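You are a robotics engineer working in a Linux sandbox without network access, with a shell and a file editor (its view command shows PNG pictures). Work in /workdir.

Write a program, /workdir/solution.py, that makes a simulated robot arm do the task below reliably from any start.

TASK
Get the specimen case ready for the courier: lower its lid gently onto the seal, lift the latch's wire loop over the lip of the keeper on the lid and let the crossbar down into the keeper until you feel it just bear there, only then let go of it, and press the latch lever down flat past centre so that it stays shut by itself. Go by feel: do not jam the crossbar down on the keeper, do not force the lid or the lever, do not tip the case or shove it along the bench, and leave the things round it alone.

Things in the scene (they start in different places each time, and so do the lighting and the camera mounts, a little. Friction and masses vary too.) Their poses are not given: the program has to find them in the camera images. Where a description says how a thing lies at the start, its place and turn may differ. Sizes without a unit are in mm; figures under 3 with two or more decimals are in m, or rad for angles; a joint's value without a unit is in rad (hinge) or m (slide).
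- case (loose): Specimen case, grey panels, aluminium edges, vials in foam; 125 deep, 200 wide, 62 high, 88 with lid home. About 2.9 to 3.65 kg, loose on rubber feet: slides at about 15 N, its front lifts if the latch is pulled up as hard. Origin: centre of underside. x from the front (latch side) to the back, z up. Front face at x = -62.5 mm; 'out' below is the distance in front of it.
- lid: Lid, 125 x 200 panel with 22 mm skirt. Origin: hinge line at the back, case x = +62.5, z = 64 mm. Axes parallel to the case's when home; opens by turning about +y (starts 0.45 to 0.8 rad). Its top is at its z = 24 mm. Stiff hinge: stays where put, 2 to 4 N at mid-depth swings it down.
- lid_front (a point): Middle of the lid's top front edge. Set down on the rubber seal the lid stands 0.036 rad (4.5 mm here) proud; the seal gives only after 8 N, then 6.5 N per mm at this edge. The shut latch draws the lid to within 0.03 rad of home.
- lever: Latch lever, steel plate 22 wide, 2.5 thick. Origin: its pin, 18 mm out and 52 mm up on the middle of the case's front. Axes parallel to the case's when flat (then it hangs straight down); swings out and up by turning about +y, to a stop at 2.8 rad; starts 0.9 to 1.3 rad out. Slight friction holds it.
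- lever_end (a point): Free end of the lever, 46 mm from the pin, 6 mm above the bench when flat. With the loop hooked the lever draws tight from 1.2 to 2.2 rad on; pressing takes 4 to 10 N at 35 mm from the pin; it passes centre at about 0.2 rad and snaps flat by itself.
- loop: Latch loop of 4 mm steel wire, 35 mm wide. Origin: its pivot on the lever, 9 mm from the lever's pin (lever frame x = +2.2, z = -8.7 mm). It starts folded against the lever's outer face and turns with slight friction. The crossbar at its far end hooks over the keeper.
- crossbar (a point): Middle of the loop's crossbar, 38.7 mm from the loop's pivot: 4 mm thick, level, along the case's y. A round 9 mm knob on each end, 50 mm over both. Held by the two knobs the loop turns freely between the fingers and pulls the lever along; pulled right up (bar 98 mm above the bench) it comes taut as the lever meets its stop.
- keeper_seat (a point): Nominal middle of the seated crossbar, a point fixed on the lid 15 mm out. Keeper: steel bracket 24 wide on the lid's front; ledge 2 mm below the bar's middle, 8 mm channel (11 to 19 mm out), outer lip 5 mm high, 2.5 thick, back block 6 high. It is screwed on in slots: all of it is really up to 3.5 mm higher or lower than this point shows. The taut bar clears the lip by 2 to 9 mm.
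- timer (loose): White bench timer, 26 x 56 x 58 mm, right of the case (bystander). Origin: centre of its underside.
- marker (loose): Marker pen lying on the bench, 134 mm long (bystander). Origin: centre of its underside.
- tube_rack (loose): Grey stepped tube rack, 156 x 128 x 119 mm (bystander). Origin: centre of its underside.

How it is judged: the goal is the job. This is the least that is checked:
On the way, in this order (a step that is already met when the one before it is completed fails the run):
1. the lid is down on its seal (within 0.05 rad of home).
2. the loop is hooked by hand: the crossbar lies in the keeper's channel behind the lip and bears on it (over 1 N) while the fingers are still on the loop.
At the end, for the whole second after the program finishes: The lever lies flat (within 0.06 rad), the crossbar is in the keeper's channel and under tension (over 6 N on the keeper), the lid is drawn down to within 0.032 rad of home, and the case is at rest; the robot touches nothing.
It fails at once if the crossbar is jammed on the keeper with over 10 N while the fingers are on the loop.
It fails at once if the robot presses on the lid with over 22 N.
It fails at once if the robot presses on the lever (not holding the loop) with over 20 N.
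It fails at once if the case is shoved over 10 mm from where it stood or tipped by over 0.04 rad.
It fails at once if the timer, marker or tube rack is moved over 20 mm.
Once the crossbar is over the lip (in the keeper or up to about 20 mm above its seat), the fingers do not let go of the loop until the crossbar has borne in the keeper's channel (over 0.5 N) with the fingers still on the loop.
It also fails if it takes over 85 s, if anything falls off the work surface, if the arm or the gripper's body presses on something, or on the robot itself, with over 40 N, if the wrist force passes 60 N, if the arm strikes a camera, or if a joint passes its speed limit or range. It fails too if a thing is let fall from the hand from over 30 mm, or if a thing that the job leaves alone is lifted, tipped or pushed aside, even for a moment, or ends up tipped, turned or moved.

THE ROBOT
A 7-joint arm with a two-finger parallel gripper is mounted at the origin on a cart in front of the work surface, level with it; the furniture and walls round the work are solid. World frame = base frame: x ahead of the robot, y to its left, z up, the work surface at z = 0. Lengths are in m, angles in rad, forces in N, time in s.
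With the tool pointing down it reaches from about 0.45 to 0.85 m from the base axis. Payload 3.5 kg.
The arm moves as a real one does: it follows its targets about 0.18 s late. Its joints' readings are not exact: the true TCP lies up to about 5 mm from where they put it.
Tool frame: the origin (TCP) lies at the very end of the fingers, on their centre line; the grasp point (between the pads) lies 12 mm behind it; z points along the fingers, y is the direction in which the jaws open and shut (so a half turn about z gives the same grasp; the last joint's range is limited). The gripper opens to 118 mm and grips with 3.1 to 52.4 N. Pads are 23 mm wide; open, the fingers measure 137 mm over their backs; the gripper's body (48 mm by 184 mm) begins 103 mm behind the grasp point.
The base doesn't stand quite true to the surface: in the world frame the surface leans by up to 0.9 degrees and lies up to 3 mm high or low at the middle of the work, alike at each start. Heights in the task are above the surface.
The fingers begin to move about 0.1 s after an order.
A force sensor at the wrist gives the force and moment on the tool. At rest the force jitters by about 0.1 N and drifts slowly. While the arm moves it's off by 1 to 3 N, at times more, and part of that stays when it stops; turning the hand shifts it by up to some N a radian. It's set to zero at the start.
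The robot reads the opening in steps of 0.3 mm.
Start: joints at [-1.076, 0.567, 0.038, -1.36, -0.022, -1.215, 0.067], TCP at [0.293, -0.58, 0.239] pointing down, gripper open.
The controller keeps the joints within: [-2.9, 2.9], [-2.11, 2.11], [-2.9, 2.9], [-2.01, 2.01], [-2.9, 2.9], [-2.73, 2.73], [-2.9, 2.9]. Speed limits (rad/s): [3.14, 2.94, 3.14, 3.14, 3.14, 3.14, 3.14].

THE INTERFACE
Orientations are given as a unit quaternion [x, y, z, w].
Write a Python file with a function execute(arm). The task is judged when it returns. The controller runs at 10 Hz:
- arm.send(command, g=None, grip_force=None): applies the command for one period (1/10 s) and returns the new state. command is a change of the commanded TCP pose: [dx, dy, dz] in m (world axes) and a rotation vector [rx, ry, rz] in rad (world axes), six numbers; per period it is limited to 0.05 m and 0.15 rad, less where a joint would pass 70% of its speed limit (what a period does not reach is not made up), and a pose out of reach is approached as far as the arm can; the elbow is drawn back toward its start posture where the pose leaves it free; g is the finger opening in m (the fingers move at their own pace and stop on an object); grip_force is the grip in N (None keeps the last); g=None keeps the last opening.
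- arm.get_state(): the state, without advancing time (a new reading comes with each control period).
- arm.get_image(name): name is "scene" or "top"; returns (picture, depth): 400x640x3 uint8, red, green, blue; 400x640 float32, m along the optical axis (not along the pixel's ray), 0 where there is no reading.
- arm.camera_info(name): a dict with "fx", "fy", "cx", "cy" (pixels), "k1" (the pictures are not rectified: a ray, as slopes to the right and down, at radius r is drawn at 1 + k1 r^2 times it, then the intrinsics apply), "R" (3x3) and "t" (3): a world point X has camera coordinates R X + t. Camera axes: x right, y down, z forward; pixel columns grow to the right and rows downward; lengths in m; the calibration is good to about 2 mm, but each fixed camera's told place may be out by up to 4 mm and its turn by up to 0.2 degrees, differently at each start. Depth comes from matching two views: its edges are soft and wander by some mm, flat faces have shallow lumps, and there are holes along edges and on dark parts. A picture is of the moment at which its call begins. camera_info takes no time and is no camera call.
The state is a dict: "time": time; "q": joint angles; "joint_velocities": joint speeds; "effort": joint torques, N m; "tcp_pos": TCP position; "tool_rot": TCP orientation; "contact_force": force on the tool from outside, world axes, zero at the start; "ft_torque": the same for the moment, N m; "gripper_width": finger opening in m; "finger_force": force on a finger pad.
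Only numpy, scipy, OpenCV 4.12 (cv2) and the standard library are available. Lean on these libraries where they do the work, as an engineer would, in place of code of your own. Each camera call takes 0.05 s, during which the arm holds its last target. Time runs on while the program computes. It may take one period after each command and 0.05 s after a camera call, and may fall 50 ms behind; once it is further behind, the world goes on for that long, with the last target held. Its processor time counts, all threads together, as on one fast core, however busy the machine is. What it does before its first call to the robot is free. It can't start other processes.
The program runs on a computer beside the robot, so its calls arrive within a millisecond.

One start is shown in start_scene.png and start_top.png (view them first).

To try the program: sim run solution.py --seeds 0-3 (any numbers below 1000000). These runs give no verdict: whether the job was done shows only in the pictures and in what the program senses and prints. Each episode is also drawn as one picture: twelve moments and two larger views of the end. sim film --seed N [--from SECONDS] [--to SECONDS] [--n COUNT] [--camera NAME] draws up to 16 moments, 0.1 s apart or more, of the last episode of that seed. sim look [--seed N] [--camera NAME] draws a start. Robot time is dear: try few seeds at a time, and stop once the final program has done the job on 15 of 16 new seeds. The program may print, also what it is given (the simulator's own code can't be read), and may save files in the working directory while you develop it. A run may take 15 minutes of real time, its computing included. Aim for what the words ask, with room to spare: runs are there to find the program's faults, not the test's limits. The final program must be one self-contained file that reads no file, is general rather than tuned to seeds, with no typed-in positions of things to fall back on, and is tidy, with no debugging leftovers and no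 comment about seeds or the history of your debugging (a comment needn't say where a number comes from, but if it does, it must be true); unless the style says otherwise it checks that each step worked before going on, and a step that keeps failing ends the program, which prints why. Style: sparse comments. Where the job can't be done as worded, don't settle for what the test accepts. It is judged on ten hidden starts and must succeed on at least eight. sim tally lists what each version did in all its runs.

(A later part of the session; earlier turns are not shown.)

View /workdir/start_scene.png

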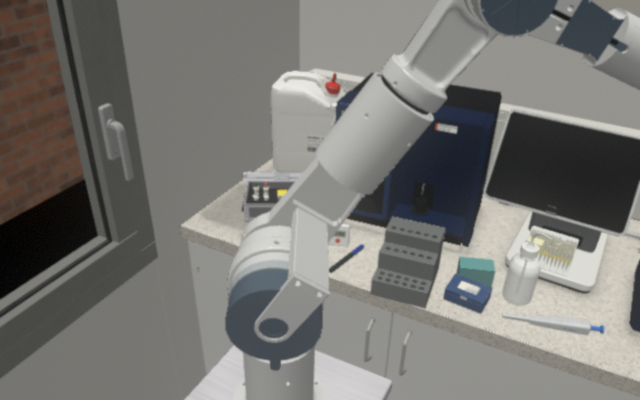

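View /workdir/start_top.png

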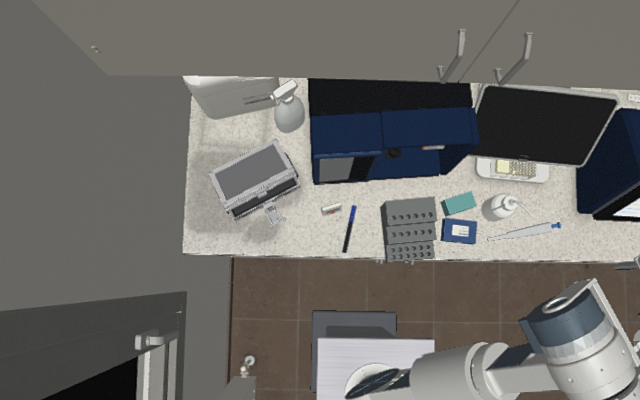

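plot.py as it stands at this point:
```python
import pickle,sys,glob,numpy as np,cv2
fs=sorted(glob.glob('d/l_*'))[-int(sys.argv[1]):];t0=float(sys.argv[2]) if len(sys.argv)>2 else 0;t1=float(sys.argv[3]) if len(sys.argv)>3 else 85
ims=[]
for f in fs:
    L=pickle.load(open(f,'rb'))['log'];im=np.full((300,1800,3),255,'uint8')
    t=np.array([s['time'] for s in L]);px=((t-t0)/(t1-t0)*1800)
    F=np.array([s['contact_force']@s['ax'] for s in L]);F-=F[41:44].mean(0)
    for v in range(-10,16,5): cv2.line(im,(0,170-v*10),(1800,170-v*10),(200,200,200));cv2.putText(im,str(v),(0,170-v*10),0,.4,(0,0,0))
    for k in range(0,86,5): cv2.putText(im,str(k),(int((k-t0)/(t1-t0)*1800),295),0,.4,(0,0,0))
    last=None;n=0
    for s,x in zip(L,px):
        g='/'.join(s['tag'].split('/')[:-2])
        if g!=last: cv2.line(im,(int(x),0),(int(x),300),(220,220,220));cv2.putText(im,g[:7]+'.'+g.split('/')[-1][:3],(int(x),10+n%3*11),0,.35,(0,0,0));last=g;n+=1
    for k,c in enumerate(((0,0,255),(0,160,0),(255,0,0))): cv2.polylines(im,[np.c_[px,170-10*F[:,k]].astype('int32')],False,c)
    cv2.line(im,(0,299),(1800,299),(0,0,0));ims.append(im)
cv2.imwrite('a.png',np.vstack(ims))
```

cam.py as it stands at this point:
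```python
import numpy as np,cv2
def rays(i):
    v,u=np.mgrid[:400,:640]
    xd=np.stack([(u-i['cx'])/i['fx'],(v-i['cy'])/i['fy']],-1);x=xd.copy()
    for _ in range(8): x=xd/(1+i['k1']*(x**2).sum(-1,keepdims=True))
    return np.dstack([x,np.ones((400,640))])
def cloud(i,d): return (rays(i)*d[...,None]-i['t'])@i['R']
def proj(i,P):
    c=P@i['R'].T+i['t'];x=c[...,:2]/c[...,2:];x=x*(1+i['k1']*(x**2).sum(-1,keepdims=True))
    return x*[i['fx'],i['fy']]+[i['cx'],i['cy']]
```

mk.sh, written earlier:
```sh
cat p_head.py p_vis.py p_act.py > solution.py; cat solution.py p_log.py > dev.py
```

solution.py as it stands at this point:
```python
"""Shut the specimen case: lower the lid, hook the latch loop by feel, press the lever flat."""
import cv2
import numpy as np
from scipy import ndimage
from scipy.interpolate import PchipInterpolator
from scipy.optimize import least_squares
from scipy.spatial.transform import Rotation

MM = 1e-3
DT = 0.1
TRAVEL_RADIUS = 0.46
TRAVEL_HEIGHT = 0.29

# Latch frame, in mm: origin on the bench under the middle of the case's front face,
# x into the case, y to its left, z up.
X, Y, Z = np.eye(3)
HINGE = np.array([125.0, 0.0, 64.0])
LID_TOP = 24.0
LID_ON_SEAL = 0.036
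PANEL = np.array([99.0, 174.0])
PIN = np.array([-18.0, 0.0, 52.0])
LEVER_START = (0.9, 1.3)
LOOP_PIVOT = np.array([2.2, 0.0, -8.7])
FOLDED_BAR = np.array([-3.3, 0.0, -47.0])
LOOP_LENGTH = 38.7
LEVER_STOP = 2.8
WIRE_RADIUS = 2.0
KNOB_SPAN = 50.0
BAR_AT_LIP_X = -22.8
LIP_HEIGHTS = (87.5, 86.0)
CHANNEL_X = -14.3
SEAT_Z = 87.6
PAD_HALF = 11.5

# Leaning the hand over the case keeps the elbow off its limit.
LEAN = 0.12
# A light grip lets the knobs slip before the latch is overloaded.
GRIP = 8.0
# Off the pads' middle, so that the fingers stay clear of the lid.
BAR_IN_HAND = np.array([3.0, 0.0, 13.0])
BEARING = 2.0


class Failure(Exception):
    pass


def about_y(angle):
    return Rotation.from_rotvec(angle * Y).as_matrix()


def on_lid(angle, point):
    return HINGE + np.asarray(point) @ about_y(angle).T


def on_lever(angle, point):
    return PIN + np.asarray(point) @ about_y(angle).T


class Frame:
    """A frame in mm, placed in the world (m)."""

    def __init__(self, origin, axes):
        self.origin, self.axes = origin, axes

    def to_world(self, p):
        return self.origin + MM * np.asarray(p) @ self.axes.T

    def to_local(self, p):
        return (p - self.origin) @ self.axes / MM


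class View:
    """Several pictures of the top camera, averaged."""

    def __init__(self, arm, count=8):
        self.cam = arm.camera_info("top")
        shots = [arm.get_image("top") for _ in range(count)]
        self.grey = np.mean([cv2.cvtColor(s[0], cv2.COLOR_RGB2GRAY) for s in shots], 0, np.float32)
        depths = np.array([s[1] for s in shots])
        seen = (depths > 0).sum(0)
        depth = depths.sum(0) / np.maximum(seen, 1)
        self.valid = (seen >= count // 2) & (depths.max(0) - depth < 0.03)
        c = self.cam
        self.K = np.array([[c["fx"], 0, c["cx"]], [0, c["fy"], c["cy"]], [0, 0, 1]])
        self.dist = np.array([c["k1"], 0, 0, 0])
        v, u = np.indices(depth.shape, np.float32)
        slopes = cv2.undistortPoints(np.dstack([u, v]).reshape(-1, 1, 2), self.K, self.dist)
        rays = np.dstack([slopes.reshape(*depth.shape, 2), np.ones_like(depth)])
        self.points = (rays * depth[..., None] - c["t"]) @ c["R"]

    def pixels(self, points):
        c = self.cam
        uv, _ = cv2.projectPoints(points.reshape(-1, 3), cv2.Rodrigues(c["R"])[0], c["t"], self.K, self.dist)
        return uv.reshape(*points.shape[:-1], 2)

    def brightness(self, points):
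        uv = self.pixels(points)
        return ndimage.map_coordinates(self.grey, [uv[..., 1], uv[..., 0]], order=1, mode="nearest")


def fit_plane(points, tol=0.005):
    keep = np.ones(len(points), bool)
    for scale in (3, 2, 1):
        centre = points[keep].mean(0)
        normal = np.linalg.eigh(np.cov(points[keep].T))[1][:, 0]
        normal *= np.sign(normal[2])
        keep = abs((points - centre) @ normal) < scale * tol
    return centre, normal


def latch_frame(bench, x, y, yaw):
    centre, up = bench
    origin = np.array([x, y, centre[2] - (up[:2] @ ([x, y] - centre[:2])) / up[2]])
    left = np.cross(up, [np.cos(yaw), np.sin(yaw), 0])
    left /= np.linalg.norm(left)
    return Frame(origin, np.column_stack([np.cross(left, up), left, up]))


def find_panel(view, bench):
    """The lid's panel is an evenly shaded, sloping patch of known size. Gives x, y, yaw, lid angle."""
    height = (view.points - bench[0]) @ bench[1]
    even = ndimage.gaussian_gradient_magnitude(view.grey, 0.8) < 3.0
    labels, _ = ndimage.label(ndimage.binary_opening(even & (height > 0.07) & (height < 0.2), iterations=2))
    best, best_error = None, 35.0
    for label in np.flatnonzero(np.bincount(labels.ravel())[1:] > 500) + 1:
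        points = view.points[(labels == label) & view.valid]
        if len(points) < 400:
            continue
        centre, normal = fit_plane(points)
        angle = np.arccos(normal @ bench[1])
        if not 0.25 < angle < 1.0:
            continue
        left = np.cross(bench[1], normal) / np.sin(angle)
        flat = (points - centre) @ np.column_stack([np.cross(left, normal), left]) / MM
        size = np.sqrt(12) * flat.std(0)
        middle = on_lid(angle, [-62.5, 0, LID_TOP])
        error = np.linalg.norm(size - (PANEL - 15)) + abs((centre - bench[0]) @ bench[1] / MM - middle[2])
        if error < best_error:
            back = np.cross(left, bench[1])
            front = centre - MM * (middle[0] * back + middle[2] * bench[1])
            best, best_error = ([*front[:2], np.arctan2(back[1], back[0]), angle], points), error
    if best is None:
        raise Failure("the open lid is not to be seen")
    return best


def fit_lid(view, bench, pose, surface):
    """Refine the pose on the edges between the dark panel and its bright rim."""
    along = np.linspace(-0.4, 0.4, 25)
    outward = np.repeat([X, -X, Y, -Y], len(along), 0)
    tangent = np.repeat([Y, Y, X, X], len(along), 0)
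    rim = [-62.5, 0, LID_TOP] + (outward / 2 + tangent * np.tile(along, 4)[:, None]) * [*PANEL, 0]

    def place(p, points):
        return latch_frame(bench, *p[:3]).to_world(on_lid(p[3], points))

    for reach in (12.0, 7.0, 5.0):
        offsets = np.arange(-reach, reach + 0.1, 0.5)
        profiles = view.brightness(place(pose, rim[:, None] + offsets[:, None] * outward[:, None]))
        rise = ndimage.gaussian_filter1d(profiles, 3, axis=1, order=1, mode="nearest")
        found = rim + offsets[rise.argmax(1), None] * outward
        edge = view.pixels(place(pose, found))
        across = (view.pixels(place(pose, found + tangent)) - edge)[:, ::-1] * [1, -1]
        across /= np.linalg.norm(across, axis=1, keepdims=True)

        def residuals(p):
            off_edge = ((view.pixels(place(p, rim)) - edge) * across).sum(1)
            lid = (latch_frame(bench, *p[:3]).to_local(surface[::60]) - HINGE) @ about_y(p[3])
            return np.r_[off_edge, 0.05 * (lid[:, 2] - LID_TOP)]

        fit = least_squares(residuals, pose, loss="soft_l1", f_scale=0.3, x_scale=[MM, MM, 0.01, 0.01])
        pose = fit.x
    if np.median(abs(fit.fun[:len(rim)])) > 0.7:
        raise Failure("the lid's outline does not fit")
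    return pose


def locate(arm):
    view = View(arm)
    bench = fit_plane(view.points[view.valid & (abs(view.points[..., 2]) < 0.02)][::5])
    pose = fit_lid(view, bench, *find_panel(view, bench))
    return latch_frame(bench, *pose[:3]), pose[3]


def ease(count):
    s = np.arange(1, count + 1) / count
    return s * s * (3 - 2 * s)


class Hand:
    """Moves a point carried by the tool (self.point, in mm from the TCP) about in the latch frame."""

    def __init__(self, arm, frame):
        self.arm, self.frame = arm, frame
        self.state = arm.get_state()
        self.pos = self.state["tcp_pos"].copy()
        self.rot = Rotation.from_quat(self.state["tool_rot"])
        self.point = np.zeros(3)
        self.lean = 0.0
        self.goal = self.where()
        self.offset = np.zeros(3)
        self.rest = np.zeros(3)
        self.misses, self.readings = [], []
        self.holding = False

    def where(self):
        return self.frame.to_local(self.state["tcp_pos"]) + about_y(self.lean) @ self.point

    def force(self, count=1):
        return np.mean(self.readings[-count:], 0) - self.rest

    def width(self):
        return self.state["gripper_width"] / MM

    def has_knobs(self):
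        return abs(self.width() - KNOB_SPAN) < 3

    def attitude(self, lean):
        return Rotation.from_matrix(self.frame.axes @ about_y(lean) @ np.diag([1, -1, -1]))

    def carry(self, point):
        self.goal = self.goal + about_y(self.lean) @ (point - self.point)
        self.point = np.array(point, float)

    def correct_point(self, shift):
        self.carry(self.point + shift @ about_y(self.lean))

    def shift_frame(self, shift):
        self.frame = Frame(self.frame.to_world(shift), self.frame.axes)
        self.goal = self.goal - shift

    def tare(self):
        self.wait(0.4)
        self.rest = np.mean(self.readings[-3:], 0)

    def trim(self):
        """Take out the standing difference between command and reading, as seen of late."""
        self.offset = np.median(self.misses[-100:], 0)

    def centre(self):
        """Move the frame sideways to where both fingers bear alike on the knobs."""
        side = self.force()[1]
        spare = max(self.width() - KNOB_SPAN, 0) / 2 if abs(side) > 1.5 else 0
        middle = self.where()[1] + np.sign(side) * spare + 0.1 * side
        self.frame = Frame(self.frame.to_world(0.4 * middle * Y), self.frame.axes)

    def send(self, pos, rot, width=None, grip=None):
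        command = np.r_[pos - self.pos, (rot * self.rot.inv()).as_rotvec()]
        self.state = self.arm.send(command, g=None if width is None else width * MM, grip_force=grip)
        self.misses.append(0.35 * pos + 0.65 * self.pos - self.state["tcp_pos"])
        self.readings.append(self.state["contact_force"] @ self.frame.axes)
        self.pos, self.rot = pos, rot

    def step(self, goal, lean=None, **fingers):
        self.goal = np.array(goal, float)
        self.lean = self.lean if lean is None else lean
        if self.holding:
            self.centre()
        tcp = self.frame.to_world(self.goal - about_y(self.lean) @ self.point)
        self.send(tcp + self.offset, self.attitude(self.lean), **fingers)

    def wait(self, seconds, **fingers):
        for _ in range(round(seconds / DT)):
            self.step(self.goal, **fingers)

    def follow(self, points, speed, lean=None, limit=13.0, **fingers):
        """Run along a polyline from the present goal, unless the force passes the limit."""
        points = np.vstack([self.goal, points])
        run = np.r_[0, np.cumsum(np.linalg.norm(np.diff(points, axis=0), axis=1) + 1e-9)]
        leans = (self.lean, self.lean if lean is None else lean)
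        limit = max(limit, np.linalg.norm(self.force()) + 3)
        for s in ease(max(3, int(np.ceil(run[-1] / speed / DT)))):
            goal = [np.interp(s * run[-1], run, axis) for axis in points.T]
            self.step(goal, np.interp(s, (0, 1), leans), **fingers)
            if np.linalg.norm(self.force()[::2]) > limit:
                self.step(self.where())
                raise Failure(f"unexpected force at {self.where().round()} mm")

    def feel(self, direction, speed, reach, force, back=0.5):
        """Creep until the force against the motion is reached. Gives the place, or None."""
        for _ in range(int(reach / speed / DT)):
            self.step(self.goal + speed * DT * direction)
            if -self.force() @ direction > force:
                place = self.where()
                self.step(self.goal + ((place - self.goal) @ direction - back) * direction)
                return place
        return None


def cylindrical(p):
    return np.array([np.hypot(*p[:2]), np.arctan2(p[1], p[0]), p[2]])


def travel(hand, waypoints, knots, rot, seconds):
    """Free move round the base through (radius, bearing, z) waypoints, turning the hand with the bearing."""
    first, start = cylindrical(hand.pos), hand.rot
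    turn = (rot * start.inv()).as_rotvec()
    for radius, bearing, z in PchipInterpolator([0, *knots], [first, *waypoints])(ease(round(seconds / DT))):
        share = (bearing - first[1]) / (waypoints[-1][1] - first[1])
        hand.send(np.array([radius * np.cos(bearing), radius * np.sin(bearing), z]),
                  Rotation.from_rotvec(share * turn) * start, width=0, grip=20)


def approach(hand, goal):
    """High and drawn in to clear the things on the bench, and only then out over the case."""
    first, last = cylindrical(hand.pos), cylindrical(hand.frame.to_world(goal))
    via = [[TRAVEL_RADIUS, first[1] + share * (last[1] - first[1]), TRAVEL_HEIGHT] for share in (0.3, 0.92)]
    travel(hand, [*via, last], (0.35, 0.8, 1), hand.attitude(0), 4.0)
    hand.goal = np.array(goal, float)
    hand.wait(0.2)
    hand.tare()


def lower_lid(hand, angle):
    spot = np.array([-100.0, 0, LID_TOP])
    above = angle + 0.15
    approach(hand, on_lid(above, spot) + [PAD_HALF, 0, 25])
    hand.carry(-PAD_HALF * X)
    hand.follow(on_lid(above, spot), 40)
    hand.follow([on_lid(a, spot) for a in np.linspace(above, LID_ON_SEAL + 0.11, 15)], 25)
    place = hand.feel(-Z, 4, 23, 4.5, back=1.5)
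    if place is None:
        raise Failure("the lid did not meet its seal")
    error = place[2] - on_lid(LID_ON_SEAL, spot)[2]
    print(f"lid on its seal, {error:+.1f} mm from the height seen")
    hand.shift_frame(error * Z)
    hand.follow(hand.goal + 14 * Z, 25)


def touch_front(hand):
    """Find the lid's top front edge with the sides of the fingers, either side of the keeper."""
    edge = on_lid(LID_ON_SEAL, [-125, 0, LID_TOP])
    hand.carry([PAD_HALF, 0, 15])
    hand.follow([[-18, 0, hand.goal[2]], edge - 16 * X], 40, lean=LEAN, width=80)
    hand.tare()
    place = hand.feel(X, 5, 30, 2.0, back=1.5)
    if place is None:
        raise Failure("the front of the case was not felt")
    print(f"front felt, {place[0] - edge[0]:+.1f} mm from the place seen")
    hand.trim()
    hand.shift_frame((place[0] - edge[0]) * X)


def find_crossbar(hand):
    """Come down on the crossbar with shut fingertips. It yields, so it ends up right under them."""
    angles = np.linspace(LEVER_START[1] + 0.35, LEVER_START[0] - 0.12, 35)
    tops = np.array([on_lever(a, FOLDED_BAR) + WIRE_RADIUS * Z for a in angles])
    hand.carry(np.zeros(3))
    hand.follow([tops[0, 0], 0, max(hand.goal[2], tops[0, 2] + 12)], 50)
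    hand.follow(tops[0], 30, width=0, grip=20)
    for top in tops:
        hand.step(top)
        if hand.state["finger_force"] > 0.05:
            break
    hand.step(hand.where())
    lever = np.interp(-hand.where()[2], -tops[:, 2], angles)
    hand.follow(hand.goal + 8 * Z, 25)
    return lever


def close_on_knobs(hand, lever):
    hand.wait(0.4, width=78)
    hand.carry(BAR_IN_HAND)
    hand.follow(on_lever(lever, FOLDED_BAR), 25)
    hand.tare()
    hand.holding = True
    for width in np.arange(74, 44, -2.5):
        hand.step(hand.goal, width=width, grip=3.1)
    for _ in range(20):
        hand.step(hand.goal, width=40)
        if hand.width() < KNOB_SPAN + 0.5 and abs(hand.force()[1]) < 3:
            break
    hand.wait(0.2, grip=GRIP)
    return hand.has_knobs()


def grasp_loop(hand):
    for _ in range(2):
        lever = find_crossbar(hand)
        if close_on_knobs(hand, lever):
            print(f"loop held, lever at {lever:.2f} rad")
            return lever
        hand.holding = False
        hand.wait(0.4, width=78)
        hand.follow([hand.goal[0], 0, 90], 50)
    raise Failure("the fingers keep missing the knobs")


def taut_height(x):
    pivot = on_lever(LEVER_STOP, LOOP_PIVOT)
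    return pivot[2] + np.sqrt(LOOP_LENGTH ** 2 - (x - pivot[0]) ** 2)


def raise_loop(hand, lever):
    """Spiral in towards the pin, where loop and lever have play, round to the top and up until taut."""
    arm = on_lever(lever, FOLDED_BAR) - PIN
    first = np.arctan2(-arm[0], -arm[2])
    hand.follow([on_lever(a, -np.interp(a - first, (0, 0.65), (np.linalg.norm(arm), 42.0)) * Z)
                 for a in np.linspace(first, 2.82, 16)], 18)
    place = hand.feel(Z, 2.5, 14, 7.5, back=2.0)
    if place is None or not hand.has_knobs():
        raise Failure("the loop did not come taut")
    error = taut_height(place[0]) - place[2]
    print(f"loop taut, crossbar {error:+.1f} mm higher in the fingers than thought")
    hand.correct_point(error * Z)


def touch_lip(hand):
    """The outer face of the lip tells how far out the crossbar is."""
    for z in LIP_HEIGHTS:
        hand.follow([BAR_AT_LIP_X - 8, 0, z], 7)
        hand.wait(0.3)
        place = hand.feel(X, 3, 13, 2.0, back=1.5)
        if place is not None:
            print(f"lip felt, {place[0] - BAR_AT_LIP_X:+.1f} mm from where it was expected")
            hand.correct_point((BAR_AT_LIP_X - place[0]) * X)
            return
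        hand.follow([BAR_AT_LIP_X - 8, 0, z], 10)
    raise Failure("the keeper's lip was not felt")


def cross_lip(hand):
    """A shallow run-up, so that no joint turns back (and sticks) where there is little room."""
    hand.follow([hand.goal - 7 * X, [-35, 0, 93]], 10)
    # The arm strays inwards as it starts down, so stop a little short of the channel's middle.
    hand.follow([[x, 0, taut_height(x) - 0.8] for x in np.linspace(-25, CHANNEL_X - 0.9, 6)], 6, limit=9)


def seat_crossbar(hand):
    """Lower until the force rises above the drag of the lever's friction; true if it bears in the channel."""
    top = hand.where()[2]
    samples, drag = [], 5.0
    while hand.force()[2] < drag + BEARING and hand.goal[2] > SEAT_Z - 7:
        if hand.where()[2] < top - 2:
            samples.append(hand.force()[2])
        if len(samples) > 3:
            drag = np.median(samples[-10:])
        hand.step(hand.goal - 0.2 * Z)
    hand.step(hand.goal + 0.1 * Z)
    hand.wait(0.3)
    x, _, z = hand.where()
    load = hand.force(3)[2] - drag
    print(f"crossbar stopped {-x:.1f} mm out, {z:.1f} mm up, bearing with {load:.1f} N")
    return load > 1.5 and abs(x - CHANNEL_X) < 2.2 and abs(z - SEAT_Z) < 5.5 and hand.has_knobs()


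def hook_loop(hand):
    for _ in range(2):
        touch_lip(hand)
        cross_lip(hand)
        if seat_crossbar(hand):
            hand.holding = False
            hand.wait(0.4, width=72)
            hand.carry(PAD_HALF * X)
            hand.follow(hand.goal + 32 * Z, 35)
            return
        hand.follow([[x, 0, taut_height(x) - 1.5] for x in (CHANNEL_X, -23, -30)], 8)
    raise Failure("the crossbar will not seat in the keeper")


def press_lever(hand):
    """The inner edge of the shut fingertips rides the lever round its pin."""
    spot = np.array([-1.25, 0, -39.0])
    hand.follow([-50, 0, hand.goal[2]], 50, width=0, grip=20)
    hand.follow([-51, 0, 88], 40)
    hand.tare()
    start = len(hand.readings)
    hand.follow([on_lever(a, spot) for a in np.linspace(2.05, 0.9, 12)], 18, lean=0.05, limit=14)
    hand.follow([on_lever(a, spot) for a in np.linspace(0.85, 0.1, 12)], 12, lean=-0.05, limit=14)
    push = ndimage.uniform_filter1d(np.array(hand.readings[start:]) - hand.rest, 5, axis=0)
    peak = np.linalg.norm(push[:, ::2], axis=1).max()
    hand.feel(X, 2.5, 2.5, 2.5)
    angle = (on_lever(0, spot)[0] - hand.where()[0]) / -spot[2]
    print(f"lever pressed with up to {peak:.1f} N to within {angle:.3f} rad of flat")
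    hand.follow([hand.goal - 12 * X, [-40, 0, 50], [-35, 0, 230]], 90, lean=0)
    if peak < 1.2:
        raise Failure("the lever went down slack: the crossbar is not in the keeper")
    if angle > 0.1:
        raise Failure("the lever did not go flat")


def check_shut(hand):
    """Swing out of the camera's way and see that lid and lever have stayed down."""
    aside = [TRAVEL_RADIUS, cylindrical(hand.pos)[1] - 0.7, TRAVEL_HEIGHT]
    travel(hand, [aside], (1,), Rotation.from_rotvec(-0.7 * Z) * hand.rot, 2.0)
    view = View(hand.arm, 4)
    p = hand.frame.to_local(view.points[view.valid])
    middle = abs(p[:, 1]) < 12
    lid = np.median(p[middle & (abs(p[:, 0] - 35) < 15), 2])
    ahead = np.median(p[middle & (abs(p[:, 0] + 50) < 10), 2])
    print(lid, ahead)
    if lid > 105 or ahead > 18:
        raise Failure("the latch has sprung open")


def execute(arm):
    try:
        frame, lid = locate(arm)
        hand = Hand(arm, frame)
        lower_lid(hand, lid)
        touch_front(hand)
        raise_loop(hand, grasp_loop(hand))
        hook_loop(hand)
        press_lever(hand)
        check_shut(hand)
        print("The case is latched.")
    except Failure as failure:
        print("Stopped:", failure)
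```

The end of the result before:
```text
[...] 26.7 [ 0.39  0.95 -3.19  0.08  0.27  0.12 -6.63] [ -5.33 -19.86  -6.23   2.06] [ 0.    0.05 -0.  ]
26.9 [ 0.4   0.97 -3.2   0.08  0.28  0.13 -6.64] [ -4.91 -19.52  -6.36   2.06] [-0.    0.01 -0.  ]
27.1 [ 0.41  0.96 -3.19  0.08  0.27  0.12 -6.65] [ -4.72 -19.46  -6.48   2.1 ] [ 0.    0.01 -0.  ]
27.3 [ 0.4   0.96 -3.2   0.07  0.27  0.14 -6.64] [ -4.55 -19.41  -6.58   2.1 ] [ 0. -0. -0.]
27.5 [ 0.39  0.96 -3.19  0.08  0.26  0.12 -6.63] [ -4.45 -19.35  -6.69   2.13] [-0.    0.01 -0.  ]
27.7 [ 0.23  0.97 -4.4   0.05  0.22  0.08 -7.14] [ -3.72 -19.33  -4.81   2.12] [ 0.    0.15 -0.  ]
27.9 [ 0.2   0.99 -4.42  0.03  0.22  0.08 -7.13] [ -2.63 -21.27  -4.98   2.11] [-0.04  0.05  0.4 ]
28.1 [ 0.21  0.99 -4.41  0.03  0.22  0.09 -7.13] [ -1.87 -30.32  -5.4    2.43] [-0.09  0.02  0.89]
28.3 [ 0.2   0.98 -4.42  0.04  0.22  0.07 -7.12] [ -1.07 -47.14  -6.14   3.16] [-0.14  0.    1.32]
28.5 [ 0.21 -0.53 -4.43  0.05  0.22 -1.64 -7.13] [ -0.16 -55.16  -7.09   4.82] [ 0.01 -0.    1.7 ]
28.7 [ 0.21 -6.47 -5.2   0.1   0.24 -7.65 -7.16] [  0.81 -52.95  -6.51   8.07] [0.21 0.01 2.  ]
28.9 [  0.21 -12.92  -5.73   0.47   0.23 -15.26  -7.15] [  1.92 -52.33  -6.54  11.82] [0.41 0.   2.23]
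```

```bash
cd /workdir; cat > m1.py <<'E'
import numpy as np
def sim(K,al,v,frozen,D=2.3,Ti=.28,T=4,stepref=None):
    dt=.002;x=0;I=-D;c=0;hist=[0]*50;g=[0,0,0];cmds=[0,0];fb=0;E=[];vel=0
    for k in range(int(T*10)):
        g.append(v*.1*(k+1) if stepref is None else stepref);cmds.append(g[-1]+fb)
        for j in range(50):
            hist.append(cmds[-2]+(cmds[-1]-cmds[-2])*(j+1)/50)
            c+=(hist[-50]-c)*dt/.05
            e=c-x
            if not frozen:I+=e/Ti*dt
            t=e+I
            if abs(t)>D: x+=(t-np.sign(t)*D)*dt/.025
        e=.35*g[-2]+.65*g[-3]-x;E.append(e)
        fb+=al*(K*e-fb)
    return np.array(E)
for K,al in((0,0),(1,.5),(1,.3),(2,.2),(2,.3),(3,.1),(3,.15),(4,.1),(5,.07)):
    print(K,al,' | '.join('%.2f %.2f %.2f'%(E.max(),E.min(),abs(E[-15:]).max()) for E in [sim(K,al,v,f) for f in(0,1) for v in(.8,3,10)]))
E
python3 m1.py
```

```text
0 0 1.19 -0.02 0.02 | 1.91 -0.06 0.06 | 2.60 -0.21 0.21 | 3.07 0.00 3.07 | 4.61 0.00 4.61 | 4.64 0.00 4.64
1 0.5 0.91 -0.21 0.08 | 1.61 -0.46 0.04 | 2.35 -0.96 0.12 | 2.43 0.00 2.43 | 2.80 0.00 2.32 | 3.58 0.00 2.33
1 0.3 0.91 -0.26 0.04 | 1.61 -0.47 0.03 | 2.35 -0.78 0.11 | 2.49 0.00 2.49 | 2.95 0.00 2.31 | 3.92 0.00 2.32
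2 0.2 0.83 -0.60 0.54 | 1.61 -0.99 0.05 | 2.35 -1.37 0.10 | 1.87 0.00 1.77 | 2.51 0.00 1.55 | 3.67 0.00 1.56
2 0.3 0.83 -0.58 0.56 | 1.61 -1.11 0.58 | 2.35 -1.79 0.20 | 1.79 0.00 1.62 | 2.37 0.00 1.61 | 3.35 0.00 1.63
3 0.1 0.90 -0.74 0.61 | 1.61 -1.04 0.02 | 2.35 -1.39 0.06 | 1.75 0.00 1.35 | 2.65 0.00 1.15 | 3.86 0.00 1.16
3 0.15 0.83 -0.79 0.81 | 1.61 -1.28 0.23 | 2.35 -1.74 0.12 | 1.61 0.00 1.24 | 2.46 0.00 1.19 | 3.53 0.00 1.18
4 0.1 0.96 -0.90 0.96 | 1.61 -1.35 0.15 | 2.35 -1.77 0.07 | 1.55 0.00 1.00 | 2.50 0.00 0.94 | 3.63 0.00 0.96
5 0.07 0.95 -0.91 0.95 | 1.61 -1.29 0.10 | 2.35 -1.72 0.05 | 1.55 0.00 0.82 | 2.51 0.00 0.78 | 3.74 0.00 0.79
```

```bash
cd /workdir; python3 - <<'E'
s=open('p_act.py').read()
def rep(a,b):
    global s
    assert a in s,a
    s=s.replace(a,b)
rep('''        self.misses, self.readings = [], []
''','''        self.nudge = np.zeros(3)
        self.targets = [self.pos] * 2
        self.misses, self.readings, self.pad_forces = [], [], []
''')
rep('''        self.misses.append(0.35 * pos + 0.65 * self.pos - self.state["tcp_pos"])
''','''        self.pad_forces.append(self.state["finger_force"])
''')
rep('''    def step(self, goal, lean=None, **fingers):''','''    def unstick(self, axes):
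        """Under load the arm stops short of its target; make that up along the given axes."""
        self.nudge *= 0.88
        if np.linalg.norm(self.force()) > 4.5:
            miss = (self.misses[-1] @ self.frame.axes) / MM
            self.nudge = np.clip(self.nudge + 0.3 * axes * miss, -3, 3)

    def step(self, goal, lean=None, track=Y, **fingers):''')
rep('''            self.centre()
        tcp = self.frame.to_world(self.goal - about_y(self.lean) @ self.point)
        self.send(tcp + self.offset, self.attitude(self.lean), **fingers)
''','''            self.centre()
        self.unstick(track * self.holding)
        tcp = self.frame.to_world(self.goal - about_y(self.lean) @ self.point)
        self.send(tcp + self.frame.axes @ (MM * self.nudge) + self.offset, self.attitude(self.lean), **fingers)
        # The arm runs about 1.65 periods behind its target.
        self.misses.append(0.35 * self.targets[-1] + 0.65 * self.targets[-2] - self.state["tcp_pos"])
        self.targets.append(tcp)
''')
rep("self.step(goal, np.interp(s, (0, 1), leans), **fingers)","self.step(goal, np.interp(s, (0, 1), leans), X + Y + Z, **fingers)")
rep("self.misses[-100:]","self.misses[-80:]")
a=s.index('def cross_lip');b=s.index('def seat_crossbar')
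s=s[:a]+'''def cross_lip(hand):
    """Take a run-up, so that the joints turn back (and stick) where there is room, not over the lip."""
    hand.follow([hand.goal - 7 * X, [-39, 0, 91]], 12)
    # The arm strays inwards as it starts down, so stop a little short of the channel's middle.
    over = [[x, 0, taut_height(x) - 0.8] for x in np.linspace(-24.5, CHANNEL_X - 0.6, 6)]
    hand.follow([[-32, 0, 91], *over], 6.5, limit=12)


'''+s[b:]
a=s.index('    hand.tare()\n    start = len');b=s.index('def check_shut')
s=s[:a]+'''    hand.tare()
    start = len(hand.pad_forces)
    hand.follow([on_lever(a, spot) for a in np.linspace(2.05, 0.9, 12)], 18, lean=0.05, limit=14)
    hand.follow([on_lever(a, spot) for a in np.linspace(0.85, 0.06, 12)], 12, lean=-0.05, limit=14)
    hand.wait(0.2)
    push = 2 * np.array(hand.pad_forces[start:])
    print(f"lever pressed with up to {push.max():.1f} N, {push[-1]:.1f} N at the end")
    hand.follow([hand.goal - 12 * X, [-40, 0, 50], [-35, 0, 230]], 90, lean=0)
    if push.max() < 1.0:
        raise Failure("the lever went down slack: the crossbar is not in the keeper")


'''+s[b:]
rep("    print(lid, ahead)\n","")
rep('crossbar {error:+.1f} mm higher in the fingers than thought','crossbar {error:+.1f} mm from where it was expected')
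open('p_act.py','w').write(s)
E
sh mk.sh; sim run dev.py --seeds 1,2,5,6; python3 plot.py 4 20 70; cat > path.py <<'E'
import pickle,sys,glob,numpy as np,cv2
out=[]
for f in sorted(glob.glob('d/l_*'))[-int(sys.argv[1]):]:
    L=pickle.load(open(f,'rb'))['log'];im=np.full((330,450,3),255,'uint8')
    T=lambda p:np.round(np.c_[(p[:,0]+42)*13,(103-p[:,-1])*13]).astype('int32')
    for dz,c in((3.5,(150,150,255)),(-3.5,(150,220,150))):
        k=np.array([[-20.8,82.6],[-20.8,90.6],[-18.3,90.6],[-18.3,85.6],[-10.3,85.6],[-10.3,91.6],[-5,91.6]])+[0,dz];cv2.polylines(im,[T(k)],False,c)
    S=[s for s in L if 'hook_loop' in s['tag'] and s['gripper_width']<.053]
    if S:
        P=np.array([(s['tcp_pos']-s['o'])@s['ax']*1e3+s['pt'] for s in S]);G=np.array([s['goal'] for s in S])
        cv2.polylines(im,[T(G)],False,(190,190,190));cv2.polylines(im,[T(P)],False,(255,0,0))
        sel=[i for i,s in enumerate(S) if 'seat' in s['tag']];cr=[i for i,s in enumerate(S) if 'cross' in s['tag'] and P[i,2]>94 and -21.5<P[i,0]<-17.5]
        if sel: print(f[-10:-4],'seat x',P[sel,0].min().round(1),P[sel,0].max().round(1),'cross z',P[cr,2].min().round(1),P[cr,2].max().round(1),'side',round(np.abs(np.array([s['contact_force']@s['ax'] for s in S])[:,1]-(L[190]['contact_force']@L[190]['ax'])[1]).max(),1),'q4',round(min(s['q'][3] for s in L),3),'q1',round(max(s['q'][0] for s in L),2),'origin',L[0]['o'].round(3),'yaw',np.arctan2(L[0]['ax'][1,0],L[0]['ax'][0,0]).round(2))
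    x=np.linspace(-40,-10,30);cv2.polylines(im,[T(np.c_[x,59.5+np.sqrt(38.7**2-(x+23)**2)])],False,(0,0,0))
    cv2.putText(im,f[-10:-4],(0,15),0,.5,(0,0,255));out.append(im)
while len(out)%4: out.append(out[0]*0)
cv2.imwrite('c.png',np.vstack([np.hstack(out[k:k+4]) for k in range(0,len(out),4)]))
E
python3 path.py 4
```

View /workdir/a.png

View /workdir/c.png

```text
seed 1: stopped at 4.51 s: the program stopped with an error, or used up its computing time (4.51 s, 0.11 s of it while the program computed)
  peaks (forces smoothed over 0.04 s; joint_speed as a share of its limit): {'wrist_N': 1.15, 'joint_speed': 0.23}
  printed:
    Traceback (most recent call last):
      File "/workdir/dev.py", line 539, in execute
        try: _exec(_W(arm))
             ~~~~~^^^^^^^^^
      File "/workdir/dev.py", line 510, in execute
        lower_lid(hand, lid)
        ~~~~~~~~~^^^^^^^^^^^
      File "/workdir/dev.py", line 331, in lower_lid
        approach(hand, on_lid(above, spot) + [PAD_HALF, 0, 25])
        ~~~~~~~~^^^^^^^^^^^^^^^^^^^^^^^^^^^^^^^^^^^^^^^^^^^^^^^
      File "/workdir/dev.py", line 324, in approach
        hand.wait(0.2)
        ~~~~~~~~~^^^^^
      File "/workdir/dev.py", line 278, in wait
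        self.step(self.goal, **fingers)
        ~~~~~~~~~^^^^^^^^^^^^^^^^^^^^^^
      File "/workdir/dev.py", line 269, in step
        self.unstick(track * self.holding)
        ~~~~~~~~~~~~^^^^^^^^^^^^^^^^^^^^^^
      File "/workdir/dev.py", line 261, in unstick
        miss = (self.misses[-1] @ self.frame.axes) / MM
                ~~~~~~~~~~~^^^^
    IndexError: list index out of range
    d/l_1799215568142.pkl
seed 2: ran (67.09 s, 0.19 s of it while the program computed)
  peaks (forces smoothed over 0.04 s; joint_speed as a share of its limit): {'wrist_N': 9.09, 'joint_speed': 0.24}
  printed:
    lid on its seal, -1.8 mm from the height seen
    front felt, -2.4 mm from the place seen
    loop held, lever at 1.23 rad
    loop taut, crossbar -0.7 mm from where it was expected
    lip felt, -0.6 mm from where it was expected
    crossbar stopped 14.8 mm out, 83.7 mm up, bearing with 4.0 N
    lever pressed with up to 1.4 N, 0.0 N at the end
    The case is latched.
    d/l_1799215626826.pkl
seed 5: ran (66.01 s, 0.11 s of it while the program computed)
  peaks (forces smoothed over 0.04 s; joint_speed as a share of its limit): {'wrist_N': 10.92, 'joint_speed': 0.23}
  printed:
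    lid on its seal, -1.2 mm from the height seen
    front felt, +1.2 mm from the place seen
    loop held, lever at 1.15 rad
    loop taut, crossbar -0.6 mm from where it was expected
    lip felt, -0.6 mm from where it was expected
    crossbar stopped 15.0 mm out, 83.3 mm up, bearing with 4.9 N
    lever pressed with up to 1.4 N, 0.0 N at the end
    The case is latched.
    d/l_1799215629910.pkl
seed 6: ran (63.6 s, 0.2 s of it while the program computed)
  peaks (forces smoothed over 0.04 s; joint_speed as a share of its limit): {'wrist_N': 8.46, 'joint_speed': 0.24}
  printed:
    lid on its seal, +5.5 mm from the height seen
    front felt, +0.3 mm from the place seen
    loop held, lever at 1.26 rad
    loop taut, crossbar -0.5 mm from where it was expected
    lip felt, -0.9 mm from where it was expected
    crossbar stopped 14.8 mm out, 85.4 mm up, bearing with 4.7 N
    lever pressed with up to 2.2 N, 0.0 N at the end
    The case is latched.
    d/l_1799215625877.pkl
seed 1 drawn, picture: /workdir/pics/film_22_1.png
seed 2 drawn, picture: /workdir/pics/film_22_2.png
seed 5 drawn, picture: /workdir/pics/film_22_5.png
seed 6 drawn, picture: /workdir/pics/film_22_6.png
4 run
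625877 seat x -15.1 -13.4 cross z 97.0 97.4 side 6.2 q4 -1.872 q1 0.69 origin [0.498 0.326 0.   ] yaw 0.52
626826 seat x -15.3 -13.5 cross z 97.0 97.3 side 9.6 q4 -1.889 q1 0.8 origin [0.467 0.359 0.008] yaw 0.41
629910 seat x -15.2 -13.5 cross z 97.0 97.3 side 7.9 q4 -1.964 q1 0.69 origin [0.476 0.288 0.007] yaw 0.48
/workdir/plot.py:7: RuntimeWarning: Mean of empty slice.
  F=np.array([s['contact_force']@s['ax'] for s in L]);F-=F[41:44].mean(0)
numpy/_core/_methods.py:136: RuntimeWarning: invalid value encountered in divide
  ret = um.true_divide(
/workdir/plot.py:14: RuntimeWarning: invalid value encountered in cast
  for k,c in enumerate(((0,0,255),(0,160,0),(255,0,0))): cv2.polylines(im,[np.c_[px,170-10*F[:,k]].astype('int32')],False,c)
```

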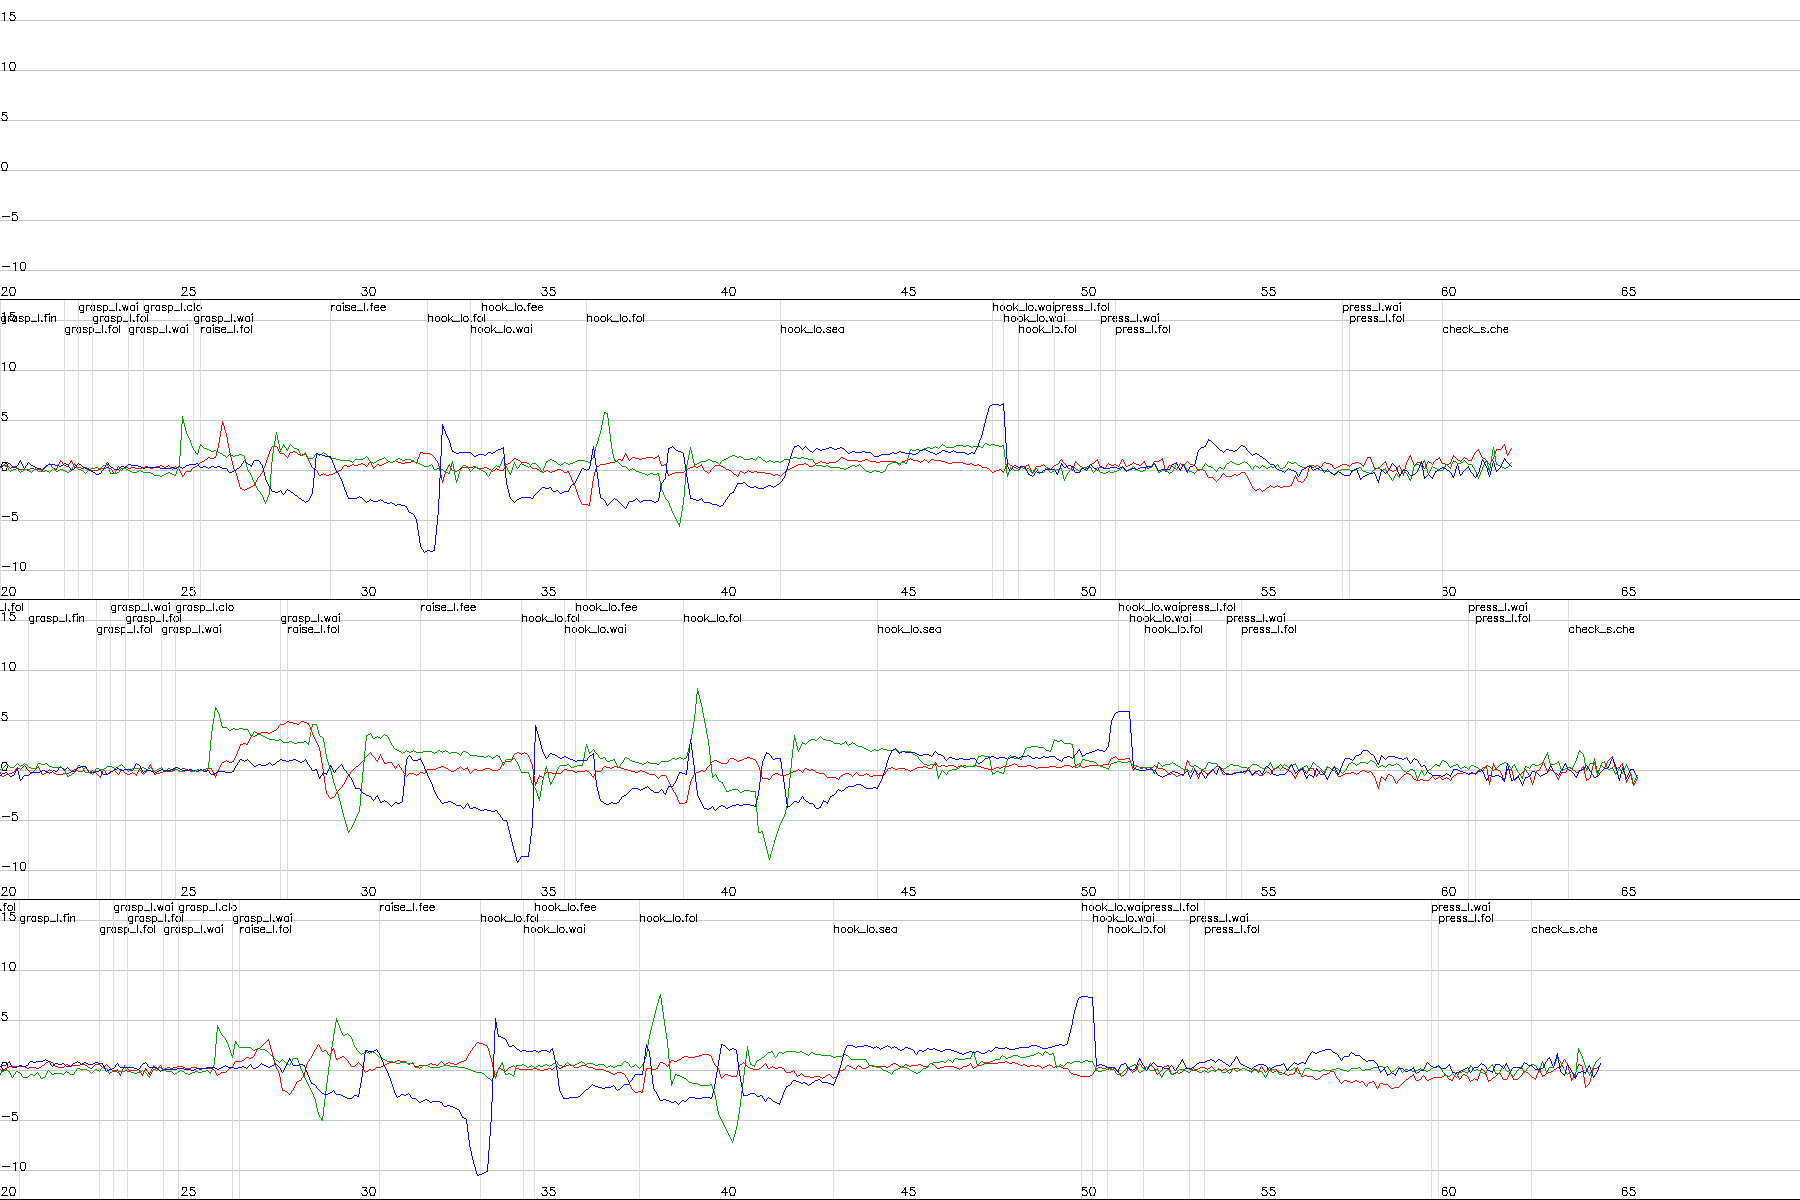

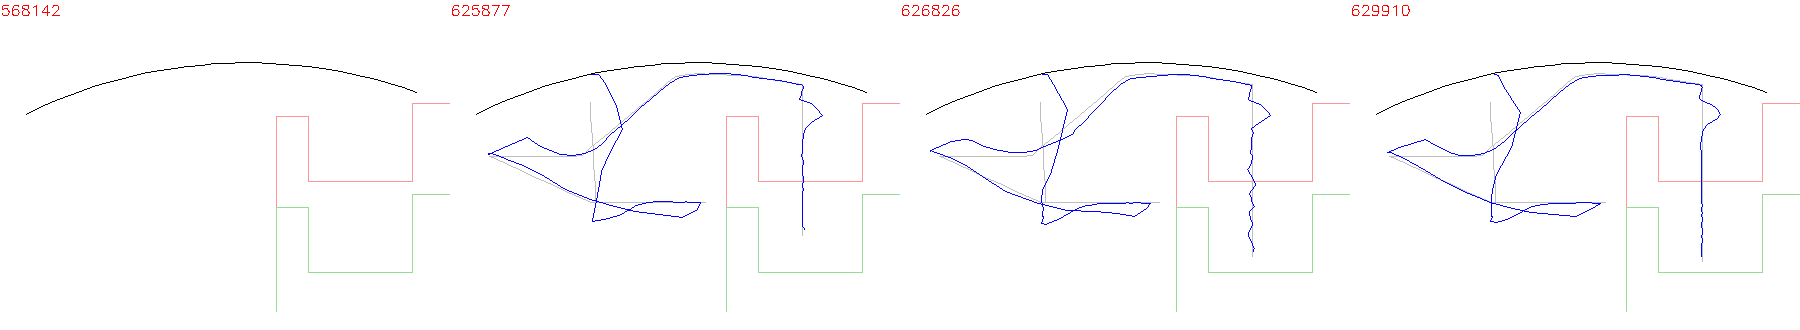

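```bash
cd /workdir; cat > chk.py <<'E'
import pickle,glob,sys
exec(open('p_head.py').read()+open('p_vis.py').read())
class A:
    def __init__(s,i,ims): s.i=i;s.ims=ims;s.k=0
    def camera_info(s,n): return s.i
    def get_image(s,n): s.k+=1;return s.ims[s.k%len(s.ims)]
from scipy.spatial import cKDTree
for f in sorted(glob.glob('d/l_*'))[-int(sys.argv[1]):]:
    o=pickle.load(open(f,'rb'));L=o['log']
    if len(o['top'])<12: continue
    v=View(A(o['top_i'],o['top'][:8]));b=fit_plane(v.points[v.valid & (abs(v.points[..., 2]) < 0.02)][::5])
    p0,s=find_panel(v,b);p0=fit_lid(v,b,p0,s);fr=latch_frame(b,*p0[:3])
    w=View(A(o['top_i'],o['top'][-4:]),4);q=fr.to_local(w.points);m=w.valid&(abs(q[...,0]-62)<45)&(abs(q[...,1])<80)
    p1=fit_lid(w,b,np.r_[p0[:3],.02],w.points[m])
    P=v.points[ndimage.binary_erosion(v.valid,iterations=1)];an=P[(abs(P[:,2]-.35)<.02)&(P[:,0]>.5)&(abs(P[:,1])<.25)]
    x0=np.percentile(an[:,0],.5);y1=np.percentile(an[:,1],99.5);best=9
    g=np.array([[x,y,z] for x in(-.024,.024) for y in np.linspace(-.092,.092,20) for z in(-.115,-.19)]+[[0,0,0]])
    for s in L:
        B=s['tcp_pos']+Rotation.from_quat(s['tool_rot']).apply(g)
        d=np.linalg.norm(np.maximum(0,np.c_[x0-B[:,0],B[:,1]-y1,B[:,2]-.36]),axis=1).min()
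        if d<best:best,t=d,s['time']
    k=max(L[25:],key=lambda s:s['tcp_pos'][0])
    print(f[-10:-4],'moved mm',((p1-p0)[:2]*1e3).round(1),'yaw %.3f'%(p1-p0)[2],'lid0 %.2f'%p0[3],'analyser %.3f %.3f clear %.3f at %.1f'%(x0,y1,best,t),'far',k['tcp_pos'].round(3))
E
python3 chk.py 9; python3 - <<'E'
import pickle,numpy as np
from cam import *
o=pickle.load(open('d/l_1799214448640.pkl','rb'));d=o['top'][-1][1];P=cloud(o['top_i'],d)[d>0]
s=[s for s in o['log'] if s['time']<5.35][-1];print(s['tcp_pos'])
q=(P-s['o'])@s['ax'];t=(s['tcp_pos']-s['o'])@s['ax'];q-=t
for z in np.arange(.15,.6,.05):
    m=(abs(q[:,2]-z)<.025)&(abs(q[:,1])<.15)&(q[:,0]>-.2)&(q[:,0]<.12)
    if m.sum()>20: print('%.2f'%z,np.percentile(q[m,0],98).round(3),np.percentile(q[m,1],[2,98]).round(3))
m=(P[:,0]>.64)&(P[:,0]<.68)&(P[:,1]>.25)&(P[:,1]<.45)&(P[:,2]>.4);print(np.percentile(P[m,2],[1,5]),np.median(P[m,0]))
E
```

```text
434478 moved mm [0.4 0.3] yaw -0.000 lid0 0.75 analyser 0.578 0.181 clear 0.074 at 4.1 far [0.53  0.364 0.177]
436218 moved mm [0.1 0.9] yaw -0.003 lid0 0.57 analyser 0.571 0.186 clear 0.048 at 63.0 far [0.509 0.352 0.168]
437635 moved mm [0.7 0.4] yaw -0.001 lid0 0.68 analyser 0.574 0.186 clear 0.052 at 4.0 far [0.55  0.357 0.172]
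625877 moved mm [ 0.3 -0. ] yaw 0.002 lid0 0.80 analyser 0.575 0.182 clear 0.037 at 60.8 far [0.586 0.376 0.175]
626826 moved mm [0.5 0.5] yaw -0.001 lid0 0.67 analyser 0.577 0.184 clear 0.070 at 64.5 far [0.549 0.395 0.177]
629910 moved mm [0.8 0.7] yaw -0.003 lid0 0.48 analyser 0.574 0.182 clear 0.034 at 4.0 far [0.543 0.322 0.165]
[0.4295963  0.25061799 0.24600503]
0.15 0.06 [-0.088  0.031]
0.20 0.02 [-0.087  0.022]
0.25 0.044 [-0.029  0.028]
0.30 0.032 [-0.022  0.102]
0.35 0.021 [-0.011  0.101]
0.40 -0.002 [-0.002  0.064]
0.45 -0.096 [-0.003  0.06 ]
0.50 -0.175 [0.005 0.052]
[0.59688316 0.6266604 ] 0.660506912409759
```

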